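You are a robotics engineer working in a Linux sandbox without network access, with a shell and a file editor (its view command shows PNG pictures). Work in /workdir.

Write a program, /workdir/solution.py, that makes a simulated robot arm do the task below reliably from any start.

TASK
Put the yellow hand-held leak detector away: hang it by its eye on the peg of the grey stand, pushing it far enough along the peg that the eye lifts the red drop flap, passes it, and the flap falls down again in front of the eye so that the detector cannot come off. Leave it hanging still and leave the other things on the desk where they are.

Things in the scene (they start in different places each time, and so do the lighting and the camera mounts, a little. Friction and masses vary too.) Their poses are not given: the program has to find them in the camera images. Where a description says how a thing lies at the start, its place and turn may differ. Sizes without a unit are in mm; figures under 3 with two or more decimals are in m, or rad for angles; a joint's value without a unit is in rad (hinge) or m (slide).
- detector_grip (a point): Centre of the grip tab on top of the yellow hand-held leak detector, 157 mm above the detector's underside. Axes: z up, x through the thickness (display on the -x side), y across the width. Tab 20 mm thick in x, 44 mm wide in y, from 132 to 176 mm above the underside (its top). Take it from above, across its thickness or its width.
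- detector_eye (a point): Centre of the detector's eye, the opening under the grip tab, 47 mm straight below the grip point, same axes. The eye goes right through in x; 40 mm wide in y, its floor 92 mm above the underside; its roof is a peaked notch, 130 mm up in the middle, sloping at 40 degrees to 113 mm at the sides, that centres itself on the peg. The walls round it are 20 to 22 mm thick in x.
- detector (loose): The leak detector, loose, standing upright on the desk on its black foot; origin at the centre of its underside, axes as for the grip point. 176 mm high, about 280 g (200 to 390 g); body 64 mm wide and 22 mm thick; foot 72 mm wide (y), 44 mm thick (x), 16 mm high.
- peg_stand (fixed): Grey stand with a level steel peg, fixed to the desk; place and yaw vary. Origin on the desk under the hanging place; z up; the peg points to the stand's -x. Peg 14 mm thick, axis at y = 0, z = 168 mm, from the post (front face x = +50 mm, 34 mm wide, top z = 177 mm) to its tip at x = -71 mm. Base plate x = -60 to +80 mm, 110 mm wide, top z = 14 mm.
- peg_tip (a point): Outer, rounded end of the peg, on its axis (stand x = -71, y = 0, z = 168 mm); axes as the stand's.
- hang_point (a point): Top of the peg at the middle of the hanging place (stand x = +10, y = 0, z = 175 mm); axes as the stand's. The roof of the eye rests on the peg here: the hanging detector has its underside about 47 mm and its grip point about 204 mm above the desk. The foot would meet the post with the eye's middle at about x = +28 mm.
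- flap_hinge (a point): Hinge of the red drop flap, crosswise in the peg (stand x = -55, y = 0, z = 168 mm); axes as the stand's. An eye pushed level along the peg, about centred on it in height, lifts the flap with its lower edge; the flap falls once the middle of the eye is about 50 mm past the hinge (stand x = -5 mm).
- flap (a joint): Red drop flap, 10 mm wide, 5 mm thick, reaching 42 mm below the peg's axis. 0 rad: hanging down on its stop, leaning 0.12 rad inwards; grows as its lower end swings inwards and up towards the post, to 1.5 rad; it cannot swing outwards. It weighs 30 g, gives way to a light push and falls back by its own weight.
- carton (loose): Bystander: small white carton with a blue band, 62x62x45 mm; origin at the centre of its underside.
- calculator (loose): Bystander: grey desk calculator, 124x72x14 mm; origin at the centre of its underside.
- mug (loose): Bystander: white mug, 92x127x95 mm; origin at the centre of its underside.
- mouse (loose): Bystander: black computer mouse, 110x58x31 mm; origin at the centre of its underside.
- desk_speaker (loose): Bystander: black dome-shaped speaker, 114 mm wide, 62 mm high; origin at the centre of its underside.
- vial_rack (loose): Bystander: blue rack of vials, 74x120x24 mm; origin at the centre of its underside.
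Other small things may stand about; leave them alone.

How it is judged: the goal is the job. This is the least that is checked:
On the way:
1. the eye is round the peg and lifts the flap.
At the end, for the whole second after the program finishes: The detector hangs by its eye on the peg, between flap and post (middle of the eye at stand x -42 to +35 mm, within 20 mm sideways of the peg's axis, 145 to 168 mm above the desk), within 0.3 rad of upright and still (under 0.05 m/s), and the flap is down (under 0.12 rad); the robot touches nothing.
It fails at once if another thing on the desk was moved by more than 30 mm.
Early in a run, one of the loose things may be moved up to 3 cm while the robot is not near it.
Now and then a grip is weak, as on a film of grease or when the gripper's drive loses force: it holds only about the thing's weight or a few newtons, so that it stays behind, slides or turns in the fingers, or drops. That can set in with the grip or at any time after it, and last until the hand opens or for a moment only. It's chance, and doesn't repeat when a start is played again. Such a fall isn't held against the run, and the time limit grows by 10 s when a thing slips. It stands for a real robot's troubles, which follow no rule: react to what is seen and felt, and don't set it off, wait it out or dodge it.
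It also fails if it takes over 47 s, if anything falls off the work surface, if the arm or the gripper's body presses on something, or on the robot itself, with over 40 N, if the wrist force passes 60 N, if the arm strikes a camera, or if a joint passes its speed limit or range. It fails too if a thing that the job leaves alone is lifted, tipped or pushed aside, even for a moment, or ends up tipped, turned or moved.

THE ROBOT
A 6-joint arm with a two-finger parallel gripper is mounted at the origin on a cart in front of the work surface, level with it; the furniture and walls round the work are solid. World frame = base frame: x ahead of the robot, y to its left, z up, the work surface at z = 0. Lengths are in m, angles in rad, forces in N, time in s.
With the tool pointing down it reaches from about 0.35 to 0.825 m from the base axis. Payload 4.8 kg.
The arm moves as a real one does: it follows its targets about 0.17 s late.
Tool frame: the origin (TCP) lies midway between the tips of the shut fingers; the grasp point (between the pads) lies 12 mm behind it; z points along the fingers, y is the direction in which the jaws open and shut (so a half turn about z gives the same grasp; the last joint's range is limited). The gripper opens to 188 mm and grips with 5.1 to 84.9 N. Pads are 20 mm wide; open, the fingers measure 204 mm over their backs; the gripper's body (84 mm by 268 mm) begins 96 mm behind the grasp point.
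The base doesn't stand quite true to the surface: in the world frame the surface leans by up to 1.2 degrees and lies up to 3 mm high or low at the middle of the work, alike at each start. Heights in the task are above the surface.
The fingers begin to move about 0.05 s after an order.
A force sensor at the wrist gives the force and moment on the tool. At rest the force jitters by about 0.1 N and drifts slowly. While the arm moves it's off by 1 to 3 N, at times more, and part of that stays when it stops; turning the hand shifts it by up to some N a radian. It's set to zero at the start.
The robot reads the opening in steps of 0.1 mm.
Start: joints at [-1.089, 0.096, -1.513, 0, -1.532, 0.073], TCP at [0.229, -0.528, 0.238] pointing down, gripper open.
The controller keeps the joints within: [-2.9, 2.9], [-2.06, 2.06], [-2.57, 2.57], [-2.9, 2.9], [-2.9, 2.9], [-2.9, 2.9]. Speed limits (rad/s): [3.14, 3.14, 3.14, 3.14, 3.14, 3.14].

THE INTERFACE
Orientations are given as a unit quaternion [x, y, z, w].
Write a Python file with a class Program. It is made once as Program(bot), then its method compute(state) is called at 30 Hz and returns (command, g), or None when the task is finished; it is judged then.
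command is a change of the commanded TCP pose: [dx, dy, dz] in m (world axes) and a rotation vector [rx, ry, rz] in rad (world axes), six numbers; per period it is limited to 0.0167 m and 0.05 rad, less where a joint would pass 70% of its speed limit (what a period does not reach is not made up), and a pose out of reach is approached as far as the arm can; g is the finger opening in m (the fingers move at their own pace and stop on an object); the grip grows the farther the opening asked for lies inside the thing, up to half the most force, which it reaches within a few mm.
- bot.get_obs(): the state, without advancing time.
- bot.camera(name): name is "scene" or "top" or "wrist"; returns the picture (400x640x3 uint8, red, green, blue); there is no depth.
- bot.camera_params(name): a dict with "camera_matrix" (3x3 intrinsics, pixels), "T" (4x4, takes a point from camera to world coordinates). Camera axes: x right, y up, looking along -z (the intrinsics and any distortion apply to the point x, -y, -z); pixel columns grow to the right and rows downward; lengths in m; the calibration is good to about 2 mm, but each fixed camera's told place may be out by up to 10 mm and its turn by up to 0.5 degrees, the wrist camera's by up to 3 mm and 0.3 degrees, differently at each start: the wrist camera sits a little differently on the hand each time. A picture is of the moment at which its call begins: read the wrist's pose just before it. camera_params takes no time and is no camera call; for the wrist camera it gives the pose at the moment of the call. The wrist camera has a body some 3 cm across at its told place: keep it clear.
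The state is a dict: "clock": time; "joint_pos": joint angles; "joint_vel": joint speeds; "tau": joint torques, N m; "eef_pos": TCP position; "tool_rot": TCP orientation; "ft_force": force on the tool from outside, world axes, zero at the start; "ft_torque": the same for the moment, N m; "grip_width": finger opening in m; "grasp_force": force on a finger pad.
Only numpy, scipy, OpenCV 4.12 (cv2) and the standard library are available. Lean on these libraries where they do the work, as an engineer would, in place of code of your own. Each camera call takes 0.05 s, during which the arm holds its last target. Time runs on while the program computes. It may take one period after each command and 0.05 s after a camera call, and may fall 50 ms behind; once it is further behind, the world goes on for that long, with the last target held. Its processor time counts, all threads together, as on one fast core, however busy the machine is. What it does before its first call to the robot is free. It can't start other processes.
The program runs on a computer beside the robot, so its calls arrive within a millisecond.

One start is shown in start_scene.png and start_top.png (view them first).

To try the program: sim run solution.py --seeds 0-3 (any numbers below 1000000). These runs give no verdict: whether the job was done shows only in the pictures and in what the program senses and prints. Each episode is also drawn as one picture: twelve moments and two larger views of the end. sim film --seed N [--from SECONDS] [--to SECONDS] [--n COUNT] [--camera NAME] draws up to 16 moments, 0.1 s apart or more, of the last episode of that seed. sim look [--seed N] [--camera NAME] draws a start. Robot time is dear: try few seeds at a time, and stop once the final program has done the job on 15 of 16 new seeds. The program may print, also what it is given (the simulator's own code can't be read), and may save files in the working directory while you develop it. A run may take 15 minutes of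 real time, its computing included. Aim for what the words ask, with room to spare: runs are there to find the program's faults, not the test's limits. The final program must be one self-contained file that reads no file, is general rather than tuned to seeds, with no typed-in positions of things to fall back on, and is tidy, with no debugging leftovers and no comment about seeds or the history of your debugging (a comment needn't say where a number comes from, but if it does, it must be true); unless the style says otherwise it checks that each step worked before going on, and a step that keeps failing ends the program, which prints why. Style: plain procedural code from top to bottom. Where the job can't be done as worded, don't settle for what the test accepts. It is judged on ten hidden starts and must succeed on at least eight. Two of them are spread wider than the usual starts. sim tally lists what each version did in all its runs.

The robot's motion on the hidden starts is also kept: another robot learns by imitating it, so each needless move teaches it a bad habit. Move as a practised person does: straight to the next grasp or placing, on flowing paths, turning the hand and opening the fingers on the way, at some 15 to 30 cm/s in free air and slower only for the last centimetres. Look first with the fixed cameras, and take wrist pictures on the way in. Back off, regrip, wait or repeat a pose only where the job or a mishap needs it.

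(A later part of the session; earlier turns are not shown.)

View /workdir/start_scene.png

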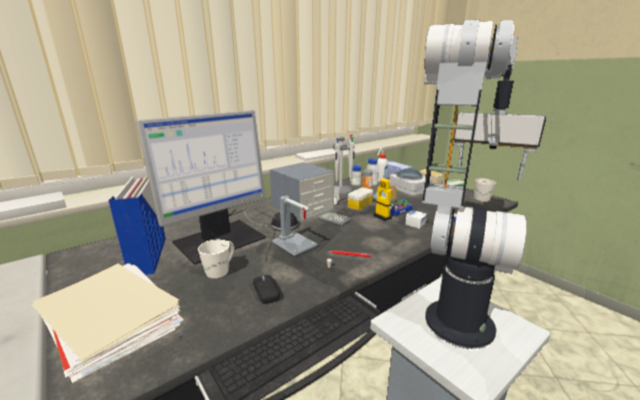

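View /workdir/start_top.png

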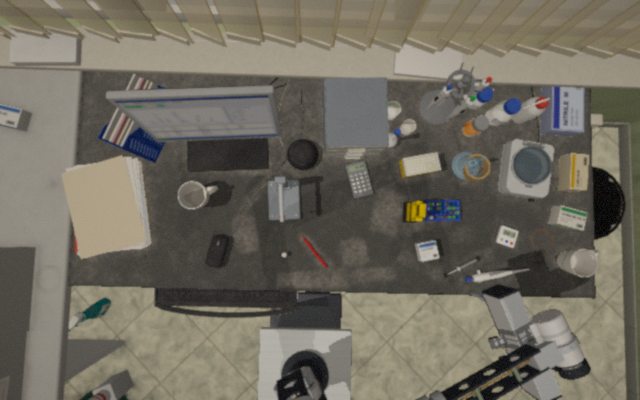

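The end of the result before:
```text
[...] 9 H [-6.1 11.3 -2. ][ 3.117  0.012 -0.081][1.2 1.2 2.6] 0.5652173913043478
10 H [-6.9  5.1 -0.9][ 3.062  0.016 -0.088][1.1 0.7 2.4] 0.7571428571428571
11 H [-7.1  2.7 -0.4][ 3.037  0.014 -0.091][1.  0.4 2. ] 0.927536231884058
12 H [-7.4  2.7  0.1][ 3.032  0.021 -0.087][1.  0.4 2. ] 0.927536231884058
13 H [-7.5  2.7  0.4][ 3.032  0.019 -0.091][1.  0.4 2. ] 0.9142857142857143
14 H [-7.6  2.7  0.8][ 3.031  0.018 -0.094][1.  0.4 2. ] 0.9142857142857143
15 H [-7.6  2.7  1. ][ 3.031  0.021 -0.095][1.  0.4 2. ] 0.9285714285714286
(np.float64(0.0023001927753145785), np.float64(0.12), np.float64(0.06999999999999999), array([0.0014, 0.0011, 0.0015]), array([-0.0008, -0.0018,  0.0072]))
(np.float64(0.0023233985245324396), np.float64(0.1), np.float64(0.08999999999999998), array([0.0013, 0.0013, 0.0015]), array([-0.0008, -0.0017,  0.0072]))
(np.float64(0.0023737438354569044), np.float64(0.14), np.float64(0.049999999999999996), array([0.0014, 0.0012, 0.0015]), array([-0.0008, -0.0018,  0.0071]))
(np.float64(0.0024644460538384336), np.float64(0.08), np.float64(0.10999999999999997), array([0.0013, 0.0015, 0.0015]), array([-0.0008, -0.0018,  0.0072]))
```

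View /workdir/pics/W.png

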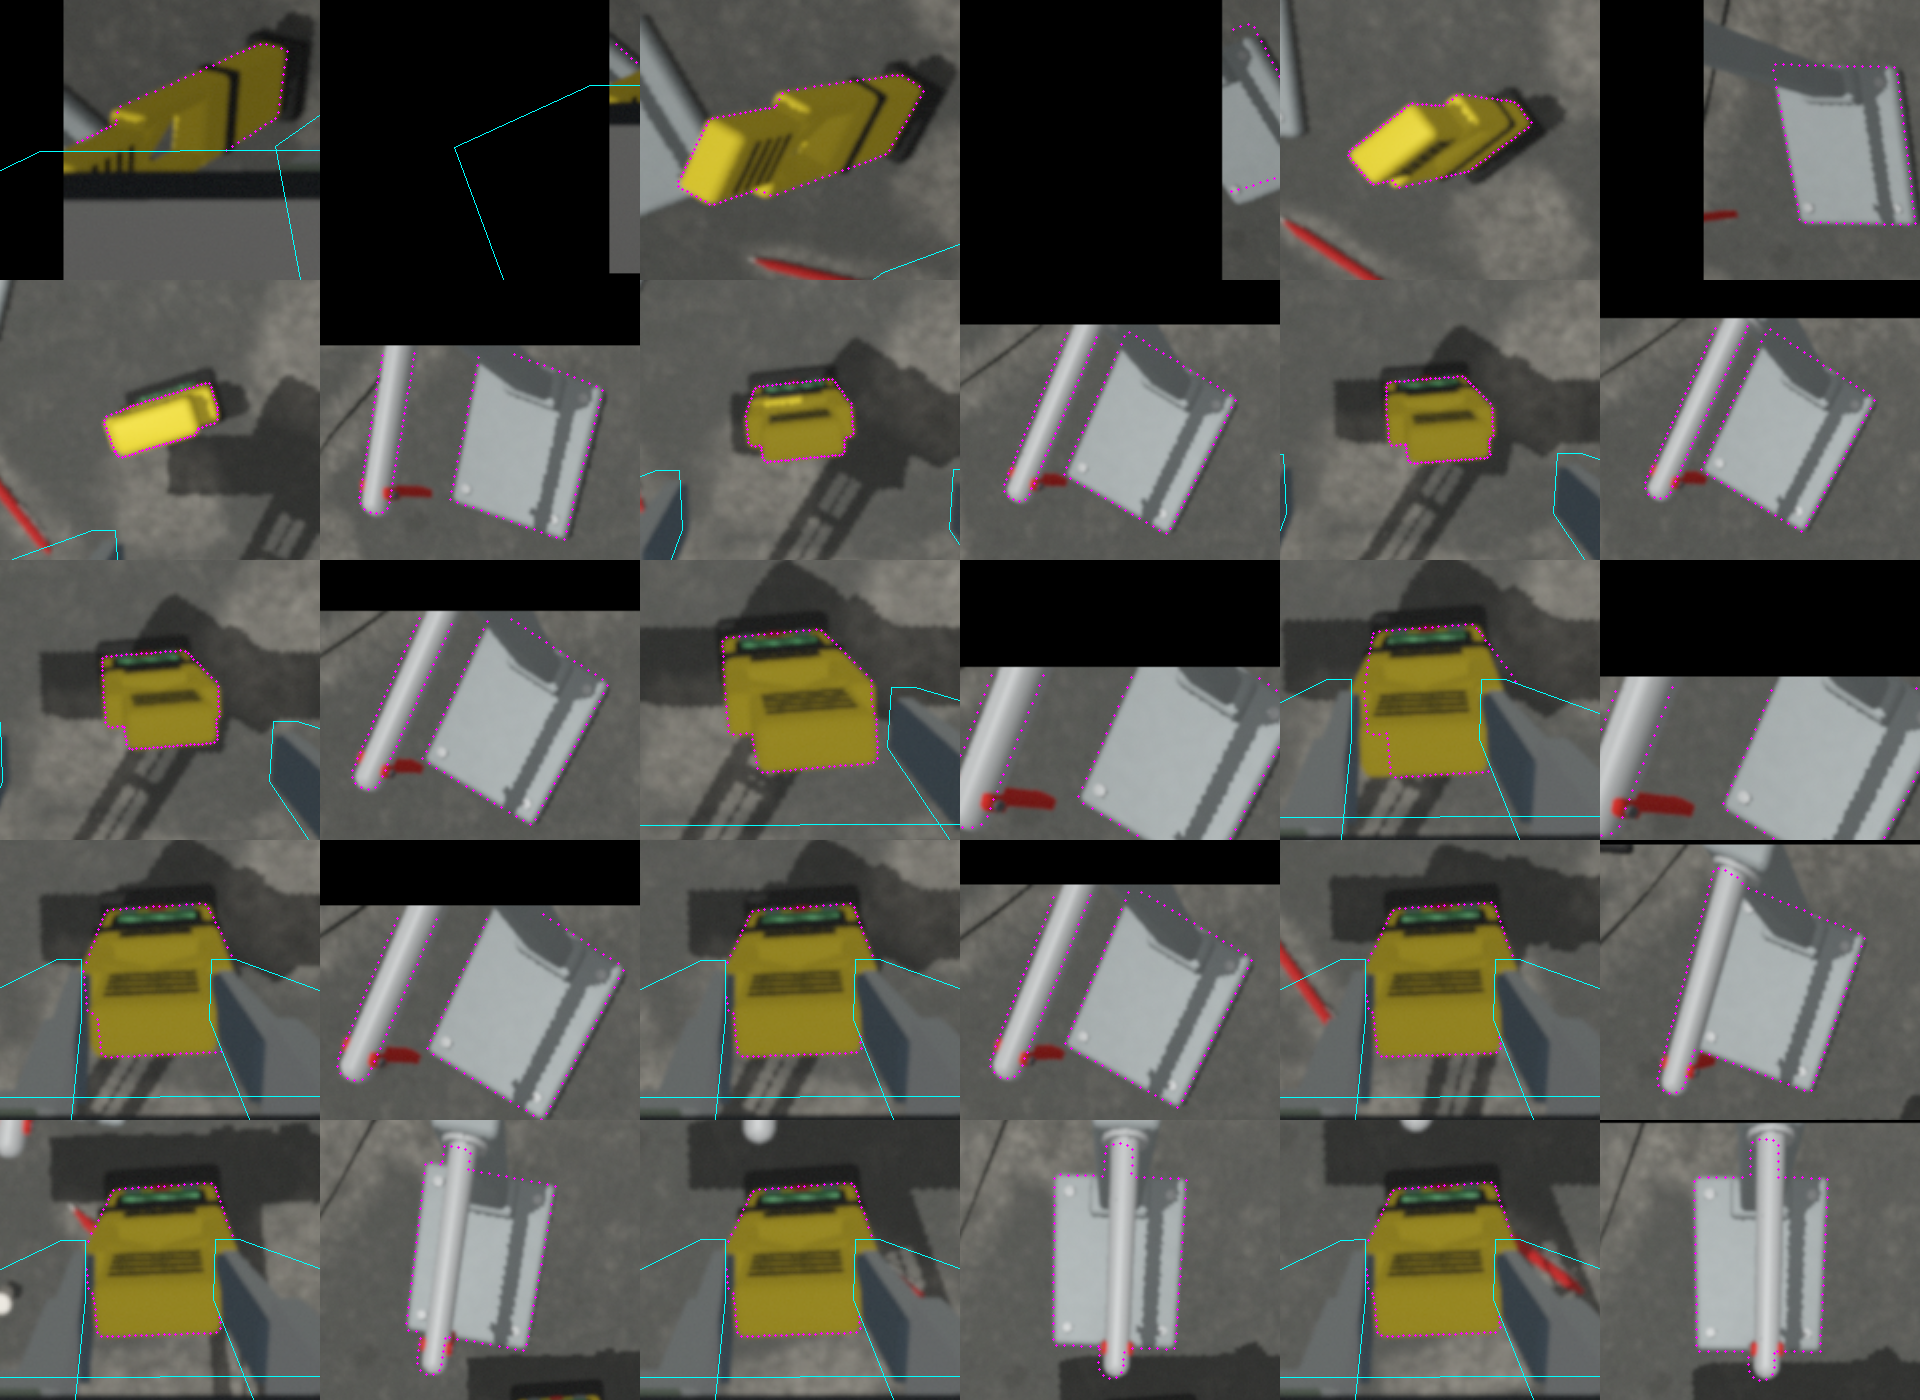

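```bash
cd /workdir; python3 - <<'E'
s=open('vision.py').read()
i=s.index("    best = (1.2, None)")
s=s[:i]+'''    poses = []
    for _, yaw, centre in sorted(peaks, key=lambda peak: -peak[0]):
        pose = make_pose(centre, turn("z", yaw)) @ make_pose([-0.010, 0, -0.014])
        known = any(np.linalg.norm(pose[:3, 3] - p[:3, 3]) < 0.02 and abs(yaw - heading(p)) < 0.4 for p in poses)
        if not known and in_reach(centre) and flap_patch(scene, pose).sum() >= 6:
            poses.append(pose)
    best = (1.3, None)
    for pose in poses[:5]:
        fitted, from_above = fit_stand(top, Estimate(pose, spread(0.01, 1e-4, 1e-3, 0.2)), spread(0.002, 1e-4, 1e-3, 0.03))
        rough = Estimate(fitted.pose, spread(0.012, 0.006, 0.010, 0.04))
        _, from_side = fit_stand(scene, rough, rough.cov)
        score = (from_above or 0) + (from_side or 0) + min(5 * peg_ridge(top, grey, rough.pose), 0.5)
        if score > best[0]:
            best = (score, rough)
    return best[1]
'''
s=s.replace("from itertools import product\n","from itertools import product\nfrom types import SimpleNamespace\n")
open('vision.py','w').write(s)
E
cat > motion.py <<'E'


# ---------------------------------------------------------------- moving the arm
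# A hand pose is a vector: the TCP's x, y, z, then yaw, pitch and roll away from pointing down.

DOWN = np.diag([1.0, -1, -1])
PADS = 0.012            # from the grasp point to the TCP
OPEN, SHUT = 0.088, 0.030
PICTURE_GAP = 0.18


def hand_rotation(hand):
    return Rotation.from_euler("ZYX", hand[3:]) * Rotation.from_matrix(DOWN)


def hand_vector(pose, near_yaw):
    yaw, pitch, roll = Rotation.from_matrix(pose[:3, :3] @ DOWN).as_euler("ZYX")
    return np.array([*pose[:3, 3], near_yaw + wrap(yaw - near_yaw), pitch, roll])


def raised(hand, height):
    return hand + [0, 0, height, 0, 0, 0]


def capped(vector, limit):
    return vector * min(1, limit / (np.linalg.norm(vector) + 1e-12))


def step(job, hand, free=True):
    """One control period towards a hand pose. In free air, a slow trim takes out the arm's standing error."""
    now = job.state["clock"]
    job.trail = [(t, p) for t, p in job.trail if t > now - 0.6] + [(now, hand[:3])]
    if free:
        times, places = zip(*job.trail)
        lagged = [np.interp(now - np.linspace(0.08, 0.26, 5), times, axis).mean() for axis in np.transpose(places)]
        job.trim += 0.05 * capped(lagged - job.state["eef_pos"], 0.008)
    shift = capped(hand[:3] + job.trim - job.sent_position, 0.015)
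    spin = capped((hand_rotation(hand) * job.sent_rotation.inv()).as_rotvec(), 0.045)
    job.hand = hand
    job.sent_position = job.sent_position + shift
    job.sent_rotation = Rotation.from_rotvec(spin) * job.sent_rotation
    yield np.append(shift, spin), job.opening


def glide(job, route, speeds, watch=None, overlap=0.4, linger=0.0, free=True):
    """Flow through the hand poses that route() gives, each leg starting before the last has ended.
    The route is read anew every period, so it follows the estimates. Stops early, and returns the
    reason, as soon as watch() gives one."""
    points = np.array([job.hand, *route()])
    legs = np.diff(points, axis=0)
    durations = 0.2 + np.maximum(np.linalg.norm(legs[:, :3], axis=1) / speeds, np.linalg.norm(legs[:, 3:], axis=1) / 0.9)
    shared = np.minimum(overlap, 0.6 * np.minimum(durations[:-1], durations[1:]))
    starts = np.append(0, np.cumsum(durations[:-1] - shared))
    elapsed, clock = 0, job.state["clock"] - 1 / 30
    while elapsed < starts[-1] + durations[-1] + linger:
        elapsed += min(job.state["clock"] - clock, 0.06)
        clock = job.state["clock"]
        points[1:] += 0.3 * (np.array(route()) - points[1:])
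        done = (1 - np.cos(np.pi * np.clip((elapsed - starts) / durations, 0, 1))) / 2
        yield from step(job, points[0] + done @ np.diff(points, axis=0), free)
        reason = watch and watch()
        if reason:
            return reason
    return None


def hold(job, seconds, until=lambda: False):
    end = job.state["clock"] + seconds
    while job.state["clock"] < end and not until():
        yield from step(job, job.hand, free=False)


def stop_here(job):
    """Make the place where the hand now is its target."""
    job.hand = np.append(job.state["eef_pos"], job.hand[3:])


def force_since(job, before):
    return job.state["ft_force"] - before


# ---------------------------------------------------------------- keeping track with the wrist camera

def picture_due(job):
    return job.state["clock"] - job.pictured >= PICTURE_GAP


def wrist_picture(job):
    view, state = take(job.bot, "wrist")
    job.pictured = state["clock"]
    return view, tool_pose(state)


def track_stand(job, view, detector_pose):
    fitted, support = fit_stand(view, job.stand, job.stand.cov + spread(0.001, 1e-4, 1e-3, 0.005), detector_pose)
    if support and support > 0.5:
        job.stand = Estimate(fitted.pose, fitted.cov + spread(3e-4, 3e-4, 1e-4, 1e-3))
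        job.stand_sightings += 1


def track_loose(job):
    """Update the detector, which may have been shifted, and the stand."""
    view, _ = wrist_picture(job)
    prior = Estimate(job.detector.pose, job.detector.cov + spread(0.010, 1e-4, 1e-3, 0.08))
    fitted, support = fit_detector(view, prior, prior.cov)
    if support is not None and support < 0.6:
        prior = Estimate(prior.pose, prior.cov + spread(0.020, 1e-4, 1e-3, 0.2))
        fitted, support = fit_detector(view, prior, prior.cov)
    if support and support > 0.6:
        job.detector, job.detector_seen = fitted, job.pictured
    track_stand(job, view, job.detector.pose)


def track_held(job):
    """Update the detector's pose in the hand, and the stand. False if it is no longer seen there."""
    view, tool = wrist_picture(job)
    loose = np.diag(np.square([0.002, 0.001, 0.006, 0.02, 0.06, 0.03]))
    in_tool = view._replace(T=np.linalg.inv(tool) @ view.T)
    fitted, support = fit_detector(in_tool, Estimate(job.held, loose), loose)
    seen = bool(support and support > 0.55)
    if seen:
        job.held = fitted.pose
    track_stand(job, view, tool @ job.held)
    return seen


def eye_on_stand(job):
    """The middle of the held detector's eye, in the stand's frame."""
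    return apply(np.linalg.inv(job.stand.pose) @ tool_pose(job.state) @ job.held, EYE)


# ---------------------------------------------------------------- the steps of the job

def grip_hand(job, near_yaw):
    """Hand pose that takes the tab from above, across its width."""
    yaw = near_yaw + wrap(heading(job.detector.pose) - near_yaw, np.pi)
    return np.array([*job.detector.pose[:3, 3] - [0, 0, PADS], yaw, 0, 0])


def grasp(job):
    """Reach for the tab and close on it. Returns what went wrong, or None."""
    yaw = grip_hand(job, (job.hand[3] + heading(job.stand.pose)) / 2)[3]
    before = job.state["ft_force"]
    job.opening = OPEN

    def watch():
        if picture_due(job):
            track_loose(job)
        return "the hand met something on the way to the tab" if np.linalg.norm(force_since(job, before)) > 15 else None

    trouble = yield from glide(job, lambda: [raised(grip_hand(job, yaw), 0.065), grip_hand(job, yaw)], [0.22, 0.11], watch, linger=0.1)
    if trouble:
        return trouble
    if job.state["clock"] - job.detector_seen > 0.8:
        return "the detector is not between the fingers"
    if np.linalg.norm((grip_hand(job, yaw) - job.hand)[:3]) > 0.002:
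        yield from glide(job, lambda: [grip_hand(job, yaw)], [0.05], linger=0.1)

    job.opening = SHUT
    yield from hold(job, 1.0, lambda: job.state["grasp_force"] > 25)
    if not 0.040 < job.state["grip_width"] < 0.052:
        return "the fingers did not close on the tab"
    job.held = np.linalg.inv(tool_pose(job.state)) @ job.detector.pose
    if job.held[0, 0] < 0:
        job.held = job.held @ make_pose([0, 0, 0], turn("z", np.pi))
    return None if track_held(job) else "the detector is not seen in the hand"


def hand_for_eye(job, x, z):
    """Hand pose that puts the middle of the eye at (x, 0, z) of the stand, square to the peg."""
    pose = job.stand.pose @ make_pose([x, 0, z]) @ make_pose(-EYE) @ np.linalg.inv(job.held)
    hand = hand_vector(pose, heading(job.stand.pose))
    hand[4:] -= np.clip(hand[4:], -0.03, 0.03)
    hand[:3] = apply(job.stand.pose, np.array([x, 0, z])) - hand_rotation(hand).apply(apply(job.held, EYE))
    return hand


HANG_X = 0.010
THREAD_Z = PEG_HEIGHT - 0.001
HANG_Z = 0.157


def thread(job):
    """Lift the detector, carry it to the peg and push its eye along to the hanging place."""
    gripped = job.held
    lifted = raised(job.hand, 0.063)
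    front = -0.125 - 0.25 * max(0, eye_on_stand(job)[0] + 0.125)
    before = job.state["ft_force"]

    def watch():
        if job.state["grip_width"] < 0.038:
            return "the detector slipped out of the fingers"
        if picture_due(job) and not track_held(job):
            return "the detector is no longer seen in the hand"
        if np.linalg.norm(job.held[:3, 3] - gripped[:3, 3]) > 0.008:
            return "the detector is sliding in the fingers"
        if np.linalg.norm(force_since(job, before)) > 15:
            return "the detector met something"
        return None

    def route():
        return [lifted, hand_for_eye(job, front, THREAD_Z), hand_for_eye(job, HANG_X, THREAD_Z)]

    return (yield from glide(job, route, [0.14, 0.21, 0.10], watch, linger=0.1))


def let_go(job):
    """Lower the eye's roof onto the peg, open the fingers and lift the hand away."""
    before = job.state["ft_force"]
    low = hand_for_eye(job, HANG_X, HANG_Z - 0.002)
    yield from glide(job, lambda: [low], [0.03], lambda: force_since(job, before)[2] > 2.5, linger=0.2, free=False)
    stop_here(job)
    job.opening = OPEN
    yield from hold(job, 0.6, lambda: job.state["grip_width"] > 0.056)
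    away = raised(job.hand, 0.075)
    yield from glide(job, lambda: [away], [0.15], linger=0.2)


def run(job):
    top, scene = take(job.bot, "top")[0], take(job.bot, "scene")[0]
    job.detector, job.stand = find_detector(top, scene), find_stand(top, scene)
    if job.detector is None or job.stand is None:
        print("Stopped: the", "detector" if job.detector is None else "stand", "was not found.")
        return
    yield from step(job, job.hand, free=False)
    trouble = yield from grasp(job)
    if not trouble:
        trouble = yield from thread(job)
    if trouble:
        print(job.state["clock"], trouble)
        for _ in range(8):
            yield from hold(job, 0.15)
            track_held(job)
        return
    yield from let_go(job)
    wrist_picture(job); take(job.bot, "scene")


class Program:
    def __init__(self, bot):
        state = bot.get_obs()
        hand = hand_vector(tool_pose(state), 0) * [1, 1, 1, 1, 0, 0]
        self.job = SimpleNamespace(
            bot=bot, state=state, hand=hand, opening=state["grip_width"],
            sent_position=hand[:3], sent_rotation=hand_rotation(hand), trim=np.zeros(3), trail=[],
            detector=None, detector_seen=-np.inf, held=None, stand=None, stand_sightings=0, pictured=-np.inf)
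        self.steps = run(self.job)

    def compute(self, state):
        self.job.state = state
        return next(self.steps, None)
E
cat > shim.py <<'E'


import pickle as _pk
_P=Program; _take=take; _fo=fit_outline; _pics=[]; _fits=[]; _log=[]
def take(bot,name):
    v,s=_take(bot,name); _pics.append((name,tuple(v),s)); return v,s
def fit_outline(view,picture,contrast,parts,prior,search,covers=()):
    e,s=_fo(view,picture,contrast,parts,prior,search,covers)
    _fits.append((len(_pics)-1,'D' if parts is DETECTOR else 'S',view.T,e.pose,s)); return e,s
class Program(_P):
    def compute(self,st):
        r=_P.compute(self,st); j=self.job
        g=self.steps; names=[]
        while g is not None and getattr(g,'gi_frame',None): names.append(g.gi_code.co_name); g=g.gi_yieldfrom
        r=inject(j,st,r,names)
        _log.append(dict(st,hand=j.hand.copy(),trim=j.trim.copy(),held=j.held,stand=j.stand and j.stand.pose,phase='/'.join(names[1:-1]),g=r and r[1]))
        if r is None:
            h=int(_pics[0][1][0].astype(np.int64).sum()); print('HASH',h)
            _pk.dump((_pics,_fits,_log),open('data/r_%d.pkl'%h,'wb'))
        return r
def inject(j,st,r,names): return r
E
cat > go.sh <<'E'
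#!/bin/bash
# usage: go.sh seeds [injection file]
cat vision.py motion.py > solution.py; cat solution.py shim.py $2 > dbg.py
sim run dbg.py --seeds $1 > log.txt; grep -v HASH log.txt | grep -v '^  printed'
python3 - <<'P'
import re,os
for b in re.split(r'(?m)^(?=seed \d+:)',open('log.txt').read()):
    m=re.match(r'seed (\d+):.*HASH (\d+)',b,re.S)
    if m: os.rename(f'data/r_{m[2]}.pkl',f'data/r{m[1]}.pkl')
P
E
chmod +x go.sh
cat > show.py <<'E'
from dev import *; import sys, solution as V
s=sys.argv[1]; t0,t1=map(float,sys.argv[2:4]) if len(sys.argv)>3 else (0,99); n=int(sys.argv[4]) if len(sys.argv)>4 else 3
P,F,L=pickle.load(open(f'data/r{s}.pkl','rb'))
for l in L[::n]:
    if not t0<=l['clock']<=t1: continue
    e=h=''
    if l['held'] is not None:
        e=(V.apply(np.linalg.inv(l['stand'])@V.tool_pose(l)@l['held'],V.EYE)*1000).round(1); h=str((l['held'][:3,3]*1000).round(1))+str(R.from_matrix(V.DOWN@l['held'][:3,:3]).as_rotvec().round(2))
    print('%.2f %-14s'%(l['clock'],l['phase']),(l['eef_pos']*1000).round(0),'err',((l['eef_pos']-l['hand'][:3])*1000).round(1),'F',l['ft_force'].round(1),'%.1f %.0f'%(l['grip_width']*1000,l['grasp_force']),'eye',e,'held',h)
print('support',[(round(P[i][2]['clock'],1),k,s and round(float(s),2)) for i,k,T,p,s in F if t0<=P[i][2]['clock']<=t1 and s is not None])
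I=[]
for i,(nm,v,st) in enumerate(P):
    if nm=='wrist' and t0<=st['clock']<=t1:
        v=V.View(*v); im=v.image[:300].copy()
        for j,k,T,p,su in F:
            if j==i and su is not None:
                vv=v._replace(T=T); pts=V.outline(vv,V.DETECTOR if k=='D' else V.STAND,p)[0]
                for u in V.project(vv,pts)[::2]: cv2.circle(im,tuple(np.int32(u.round())),1,(255,0,255),-1)
        cv2.putText(im,'%.2f'%st['clock'],(5,20),0,.7,(255,255,255),2); I.append(im)
if I: sheet([I[int(k)] for k in np.unique(np.linspace(0,len(I)-1,15).round())],3)
E
./go.sh 0; python3 show.py 0
```

```text
seed 0: ran (11.03 s, 0.1 s of it while the program computed)
  peaks (forces smoothed over 0.04 s; joint_speed as a share of its limit): {'wrist_N': 6.43, 'joint_speed': 0.42}
seed 0 drawn, picture: /workdir/pics/film_15_0.png
1 run
0.00                [ 230. -526.  232.] err [0. 0. 0.] F [0. 0. 0.] 188.1 0 eye  held 
0.35 grasp/glide    [ 230. -525.  232.] err [-2.1 -2.6 -0.3] F [-0.2  0.5 -1.4] 179.9 0 eye  held 
0.45 grasp/glide    [ 230. -525.  232.] err [-6.7 -8.7 -0. ] F [-0.4 -0.  -2.2] 158.0 0 eye  held 
0.60 grasp/glide    [ 231. -523.  235.] err [-15.  -19.5   4.1] F [-0.4 -0.5 -1.4] 122.0 0 eye  held 
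0.75 grasp/glide    [ 241. -511.  236.] err [-18.7 -24.6   6.3] F [-1.5 -0.4 -0.7] 91.5 0 eye  held 
0.90 grasp/glide    [ 252. -494.  235.] err [-23.2 -29.1   6.9] F [-2.2 -0.6 -2.1] 88.2 0 eye  held 
1.00 grasp/glide    [ 264. -481.  235.] err [-26.9 -36.4   7.2] F [ 0.8 -0.2 -2.3] 88.0 0 eye  held 
1.15 grasp/glide    [ 284. -455.  233.] err [-27.1 -38.4   7.1] F [ 0.4  0.5 -1.1] 88.0 0 eye  held 
1.30 grasp/glide    [ 303. -427.  230.] err [-28.6 -42.4   6.5] F [-1.8  0.8 -1.6] 88.0 0 eye  held 
1.45 grasp/glide    [ 325. -396.  228.] err [-29.1 -43.3   6.3] F [ 1.   0.9 -2.4] 88.0 0 eye  held 
1.55 grasp/glide    [ 341. -374.  226.] err [-31.7 -47.4   7.1] F [-0.8  0.3 -1. ] 88.0 0 eye  held 
1.70 grasp/glide    [ 366. -337.  223.] err [-29.3 -42.7   6.4] F [ 6.4  7.3 -2.8] 88.0 0 eye  held 
1.85 grasp/glide    [ 388. -304.  219.] err [-28.9 -40.2   5.7] F [-2.3 -3.7 -1.8] 88.0 0 eye  held 
2.00 grasp/glide    [ 411. -273.  217.] err [-26.4 -36.    5.4] F [-3.  -3.7 -1.3] 88.0 0 eye  held 
2.10 grasp/glide    [ 426. -251.  217.] err [-25.4 -33.2   6.7] F [-0.7  1.7  0.4] 88.0 0 eye  held 
2.25 grasp/glide    [ 445. -221.  211.] err [-22.2 -23.7   2.8] F [-1.2 -0.9 -0.8] 88.0 0 eye  held 
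2.40 grasp/glide    [ 462. -199.  209.] err [-17.2 -17.8   2.9] F [-0.7 -0.8 -2.6] 88.0 0 eye  held 
2.55 grasp/glide    [ 478. -178.  206.] err [-10.   -8.2   9.9] F [-0.3 -0.1 -1.6] 88.0 0 eye  held 
2.65 grasp/glide    [ 485. -170.  203.] err [-6.8 -5.1 17.9] F [-0.7 -0.4 -0.1] 88.0 0 eye  held 
2.80 grasp/glide    [ 496. -161.  193.] err [ 1.8  1.6 24.3] F [-0.5  0.8 -1.5] 88.0 0 eye  held 
2.95 grasp/glide    [ 499. -159.  177.] err [ 5.   4.4 22.2] F [-0.5  0.2 -2.2] 88.0 0 eye  held 
3.10 grasp/glide    [ 499. -159.  159.] err [ 4.8  4.6 15. ] F [-0.2  0.7 -2.4] 88.0 0 eye  held 
3.20 grasp/glide    [ 499. -159.  150.] err [4.6 4.7 9.5] F [-0.9 -0.8 -1.2] 88.0 0 eye  held 
3.35 grasp/glide    [ 498. -159.  141.] err [ 3.6  4.4 -0.1] F [-1.2 -0.7 -1.8] 88.0 0 eye  held 
3.50 grasp/glide    [ 498. -161.  138.] err [ 2.6  5.4 -2.5] F [-1.1  0.  -1.7] 88.0 0 eye  held 
3.60 grasp/glide    [ 497. -162.  138.] err [ 1.5  8.1 -2.6] F [-1.3  0.1 -1.9] 88.0 0 eye  held 
3.70 grasp/glide    [ 496. -165.  137.] err [-0.5 10.1 -3.9] F [-1.  -0.2 -1.6] 88.0 0 eye  held 
3.80 grasp/glide    [ 495. -169.  136.] err [-1.9  9.9 -5. ] F [-1.  -0.4 -1.9] 88.0 0 eye  held 
3.90 grasp/glide    [ 497. -174.  137.] err [-0.5  6.6 -3.6] F [-0.9 -0.6 -2.1] 88.0 0 eye  held 
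4.00 grasp/glide    [ 498. -179.  139.] err [ 0.6  2.2 -2.2] F [-1.5  0.1 -1.5] 88.0 0 eye  held 
4.10 grasp/hold     [ 498. -182.  140.] err [ 0.4 -1.3 -1.2] F [-0.7 -0.3 -1.6] 88.0 0 eye  held 
4.20 grasp/hold     [ 497. -183.  140.] err [ 0.1 -2.7 -0.6] F [-0.5  0.1 -1.3] 76.5 0 eye  held 
4.30 grasp/hold     [ 498. -182.  141.] err [ 0.6 -1.6 -0.3] F [-0.6 -0.1 -1.6] 54.0 0 eye  held 
4.45 thread/glide   [ 498. -182.  141.] err [ 0.2 -1.3 -3.3] F [-1.   0.3 -1.4] 43.8 42 eye [ -50.1 -224.3  106.3] held [ -0.7   0.8 -11. ][ 0.   -0.02 -0.  ]
4.55 thread/glide   [ 498. -182.  141.] err [  0.5  -1.2 -12.9] F [-0.9 -0.5 -4.9] 43.8 42 eye [ -50.  -224.5  105.1] held [ -1.2   1.4 -10. ][ 0.01 -0.02 -0.  ]
4.70 thread/glide   [ 498. -181.  145.] err [  0.5  -1.4 -26.4] F [-0.4 -1.  -5.7] 43.8 42 eye [ -50.5 -223.7  109.6] held [ -1.2   1.4 -10. ][ 0.01 -0.02 -0.  ]
4.85 thread/glide   [ 498. -180.  163.] err [  2.3 -10.5 -27. ] F [-1.  -1.2 -3.6] 43.8 42 eye [ -50.  -223.3  126.4] held [-1.3  1.5 -9.6][ 0.01 -0.02 -0.  ]
5.00 thread/glide   [ 497. -173.  183.] err [  4.4 -22.4 -17.9] F [-0.5 -0.6 -3.4] 43.8 42 eye [ -52.1 -216.8  147. ] held [-1.4  1.5 -9.4][ 0.01 -0.02 -0.01]
5.10 thread/glide   [ 496. -165.  194.] err [  7.4 -34.9  -8.9] F [-0.9 -1.5 -6.3] 43.8 42 eye [ -54.1 -209.2  158. ] held [-1.3  1.5 -9.5][ 0.01 -0.02 -0.01]
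5.25 thread/glide   [ 494. -140.  207.] err [ 10.6 -41.1   5.6] F [-0.8 -1.5 -2.5] 43.8 42 eye [ -61.5 -185.5  172.2] held [-1.3  1.5 -9.5][ 0.01 -0.02 -0.01]
5.40 thread/glide   [ 488. -111.  208.] err [ 10.2 -46.4   7.9] F [-2.3  3.3 -5.9] 43.8 42 eye [ -74.2 -158.6  174.4] held [-1.3  1.5 -9.5][ 0.01 -0.02 -0.01]
5.55 thread/glide   [483. -76. 207.] err [ 10.5 -46.5   7.6] F [-0.8  0.6 -2.7] 43.8 42 eye [ -87.7 -125.8  174. ] held [-1.4  1.5 -9.3][ 0.01 -0.02 -0.01]
5.65 thread/glide   [480. -50. 206.] err [ 11.8 -46.    7.3] F [ 0.8  0.  -4.3] 43.8 42 eye [ -96.7 -101.   173.5] held [-1.4  1.5 -9.1][ 0.01 -0.02 -0.01]
5.80 thread/glide   [472. -15. 204.] err [  7.9 -39.4   6.3] F [-0.3  0.3 -4. ] 43.8 42 eye [-112.6  -69.3  172.6] held [-1.4  1.5 -9.1][ 0.01 -0.02 -0.01]
5.95 thread/glide   [467.  18. 202.] err [  1.7 -26.1   5.2] F [ 0.6 -0.4 -3.6] 43.8 42 eye [-126.   -38.2  171.9] held [-1.3  1.5 -9.3][ 0.01 -0.02 -0.01]
6.10 thread/glide   [464.  43. 201.] err [ -6.9 -10.5   4.5] F [-0.5  0.7 -4.5] 43.8 42 eye [-135.   -14.   171.4] held [-1.4  1.5 -9. ][ 0.01 -0.02 -0.01]
6.20 thread/glide   [465.  54. 201.] err [-14.5  -0.5   3.6] F [-1.  -0.6 -3.6] 43.8 42 eye [-137.    -3.8  170.9] held [-1.5  1.5 -8.9][ 0.01 -0.02 -0.01]
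6.35 thread/glide   [469.  60. 198.] err [-23.6   9.2   0.7] F [-1.7  1.1 -4.2] 43.8 42 eye [-134.9    3.6  168.3] held [-1.5  1.5 -8.9][ 0.01 -0.02 -0.01]
6.50 thread/glide   [485.  60. 196.] err [-22.8  12.1  -1.4] F [-2.1 -0.  -5.4] 43.8 42 eye [-119.1    6.8  166.2] held [-1.5  1.6 -8.8][ 0.01 -0.02 -0.01]
6.65 thread/glide   [500.  55. 195.] err [-24.   11.1  -2.1] F [ 0.  -0.4 -4.6] 43.8 42 eye [-103.     5.5  165.7] held [-1.5  1.6 -9.1][ 0.01 -0.02 -0.01]
6.75 thread/glide   [512.  50. 196.] err [-25.7   9.6  -2. ] F [-1.1 -0.4 -4. ] 43.8 42 eye [-90.2   3.8 165.9] held [-1.3  1.6 -9.2][ 0.01 -0.02 -0.01]
6.90 thread/glide   [531.  43. 196.] err [-23.7   6.8  -2. ] F [-1.4 -0.1 -3. ] 43.8 42 eye [-70.4   1.4 165.6] held [-1.3  1.6 -9.2][ 0.01 -0.02 -0.01]
7.05 thread/glide   [549.  37. 196.] err [-21.7   3.9  -2. ] F [-0.5 -1.8 -4.7] 43.8 42 eye [-51.6  -1.  165.6] held [-1.3  1.6 -9.4][ 0.01 -0.02 -0.01]
7.20 thread/glide   [568.  34. 196.] err [-15.8   4.4  -1.5] F [-0.9  0.2 -4.4] 43.8 42 eye [-31.5   0.9 165.9] held [-1.3  1.6 -9.4][ 0.01 -0.02 -0.01]
7.30 thread/glide   [577.  31. 197.] err [-16.7   3.9  -1.4] F [-1.2  0.6 -4.6] 43.8 42 eye [-23.    0.3 165.7] held [-1.4  1.6 -9.1][ 0.01 -0.02 -0.01]
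7.45 thread/glide   [590.  28. 197.] err [-12.    3.3  -1.7] F [-1.1  0.8 -5.2] 43.8 42 eye [ -9.3   0.6 165.5] held [-1.4  1.6 -9.1][ 0.01 -0.02 -0.01]
7.60 thread/glide   [602.  26. 197.] err [-5.3  2.3 -1.3] F [ 0.1 -0.7 -5. ] 43.8 42 eye [  2.9   1.1 165.7] held [-1.6  1.6 -8.6][ 0.01 -0.02 -0.01]
7.75 thread/glide   [608.  25. 198.] err [-0.5  1.2 -1. ] F [-0.3  0.1 -4.4] 43.8 42 eye [  9.3   1.1 165.9] held [-1.6  1.6 -8.6][ 0.01 -0.02 -0.01]
7.85 thread/glide   [610.  24. 198.] err [ 1.5  0.7 -0.8] F [-0.2  0.2 -4.4] 43.8 42 eye [ 11.3   1.  166.1] held [-1.7  1.7 -8.4][ 0.01 -0.02 -0.01]
8.00 let_go/glide   [611.  24. 199.] err [2.3 0.4 0.4] F [-0.6  0.2 -4.5] 43.8 42 eye [ 12.1   0.8 166.4] held [-1.7  1.7 -8.4][ 0.01 -0.02 -0.01]
8.10 let_go/glide   [611.  24. 199.] err [2.3 0.3 2.6] F [-0.4  0.4 -4.4] 43.8 42 eye [ 12.2   0.8 166.4] held [-1.7  1.7 -8.4][ 0.01 -0.02 -0.01]
8.20 let_go/glide   [611.  24. 198.] err [2.2 0.3 5.3] F [-0.6  0.2 -4.4] 43.8 42 eye [ 12.2   0.7 166.2] held [-1.7  1.7 -8.4][ 0.01 -0.02 -0.01]
8.30 let_go/glide   [612.  24. 198.] err [3.1 0.4 7.7] F [-0.4  0.  -3.8] 43.8 42 eye [ 13.1   1.  165.6] held [-1.7  1.7 -8.4][ 0.01 -0.02 -0.01]
8.40 let_go/glide   [613.  24. 195.] err [3.7 0.5 7.1] F [-0.8 -0.  -3.7] 43.8 42 eye [ 13.8   1.2 162.8] held [-1.7  1.7 -8.4][ 0.01 -0.02 -0.01]
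8.50 let_go/glide   [612.  24. 191.] err [3.  0.3 4. ] F [-0.5  0.2 -4.7] 43.8 42 eye [ 13.    0.9 159. ] held [-1.7  1.7 -8.4][ 0.01 -0.02 -0.01]
8.60 let_go/hold    [611.  23. 190.] err [-0.3 -0.2 -0.3] F [-0.6 -2.4 -0.3] 43.8 42 eye [ 12.4  -0.1 157.5] held [-1.7  1.7 -8.4][ 0.01 -0.02 -0.01]
8.70 let_go/hold    [611.  23. 188.] err [-1.   0.3 -2.1] F [-1.   0.5 -1.6] 55.2 0 eye [ 11.5   0.3 155.8] held [-1.7  1.7 -8.4][ 0.01 -0.02 -0.01]
8.80 let_go/glide   [612.  23. 187.] err [-0.2  0.1 -6.9] F [-0.5  0.1 -2.1] 77.8 0 eye [ 12.3   0.3 154.7] held [-1.7  1.7 -8.4][ 0.01 -0.02 -0.01]
8.90 let_go/glide   [614.  23. 189.] err [  2.3   0.4 -15.3] F [-0.7 -0.6 -2.4] 86.7 0 eye [ 14.9   1.1 156.7] held [-1.7  1.7 -8.4][ 0.01 -0.02 -0.01]
9.00 let_go/glide   [614.  23. 194.] err [  2.5   0.4 -24.8] F [-0.8 -0.5 -1.6] 87.9 0 eye [ 15.1   1.1 162.1] held [-1.7  1.7 -8.4][ 0.01 -0.02 -0.01]
9.10 let_go/glide   [614.  23. 204.] err [  2.1   0.1 -32.1] F [-1.3 -0.2 -2.3] 88.0 0 eye [ 14.9   0.5 171.6] held [-1.7  1.7 -8.4][ 0.01 -0.02 -0.01]
9.20 let_go/glide   [614.  23. 219.] err [  1.9  -0.1 -32.4] F [-0.4 -0.9 -2.5] 88.0 0 eye [ 14.9   0.1 186.3] held [-1.7  1.7 -8.4][ 0.01 -0.02 -0.01]
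9.30 let_go/glide   [614.  23. 236.] err [  2.   -0.1 -24.9] F [-0.8 -0.3 -1.9] 88.0 0 eye [ 15.5  -0.2 204.2] held [-1.7  1.7 -8.4][ 0.01 -0.02 -0.01]
9.40 let_go/glide   [614.  23. 252.] err [  1.8  -0.1 -13. ] F [-1.8 -0.1  0.1] 88.0 0 eye [ 15.7  -0.5 219.8] held [-1.7  1.7 -8.4][ 0.01 -0.02 -0.01]
9.50 let_go/glide   [613.  23. 262.] err [ 1.4 -0.1 -2.6] F [-0.9  0.2 -0.6] 88.0 0 eye [ 15.5  -0.7 230.2] held [-1.7  1.7 -8.4][ 0.01 -0.02 -0.01]
9.60 let_go/glide   [613.  23. 267.] err [ 0.8 -0.2  1.5] F [-0.3 -0.2 -0.6] 88.0 0 eye [ 15.   -1.  234.3] held [-1.7  1.7 -8.4][ 0.01 -0.02 -0.01]
support [(0.1, 'D', 0.91), (0.1, 'S', 0.94), (0.1, 'S', 0.95), (0.1, 'S', 0.36), (0.1, 'S', 0.5), (0.1, 'S', 0.47), (0.1, 'S', 0.58), (0.1, 'S', 0.26), (0.1, 'S', 0.34), (0.1, 'S', 0.18), (0.1, 'S', 0.47), (1.2, 'D', 0.92), (1.4, 'D', 0.9), (1.6, 'D', 0.93), (1.7, 'D', 0.96), (1.9, 'D', 0.98), (1.9, 'S', 0.88), (2.1, 'D', 0.99), (2.1, 'S', 0.71), (2.3, 'D', 0.99), (2.3, 'S', 0.76), (2.5, 'D', 0.76), (2.5, 'S', 0.76), (2.6, 'D', 0.86), (2.6, 'S', 0.74), (2.8, 'D', 0.95), (2.8, 'S', 0.74), (3.0, 'D', 0.99), (3.0, 'S', 0.74), (3.2, 'D', 0.98), (3.2, 'S', 0.82), (3.4, 'D', 0.99), (3.4, 'S', 0.82), (4.4, 'D', 0.97), (4.4, 'S', 0.81), (4.5, 'D', 0.98), (4.5, 'S', 0.83), (4.7, 'D', 0.98), (4.7, 'S', 0.81), (4.9, 'D', 0.97), (4.9, 'S', 0.81), (5.1, 'D', 0.97), (5.1, 'S', 0.72), (5.3, 'D', 0.92), (5.3, 'S', 0.75), (5.5, 'D', 0.97), (5.5, 'S', 0.9), (5.7, 'D', 0.97), (5.7, 'S', 0.82), (5.8, 'D', 0.97), (5.8, 'S', 0.83), (6.0, 'D', 0.97), (6.0, 'S', 0.81), (6.2, 'D', 0.97), (6.2, 'S', 0.84), (6.4, 'D', 0.97), (6.4, 'S', 0.83), (6.6, 'D', 0.97), (6.6, 'S', 0.79), (6.8, 'D', 0.86), (6.8, 'S', 0.88), (6.9, 'D', 0.88), (6.9, 'S', 0.96), (7.1, 'D', 0.86), (7.1, 'S', 0.96), (7.3, 'D', 0.88), (7.3, 'S', 0.98), (7.5, 'D', 0.86), (7.7, 'D', 0.86), (7.8, 'D', 0.88)]
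```

View /workdir/pics/film_15_0.png

View /workdir/pics/W.png

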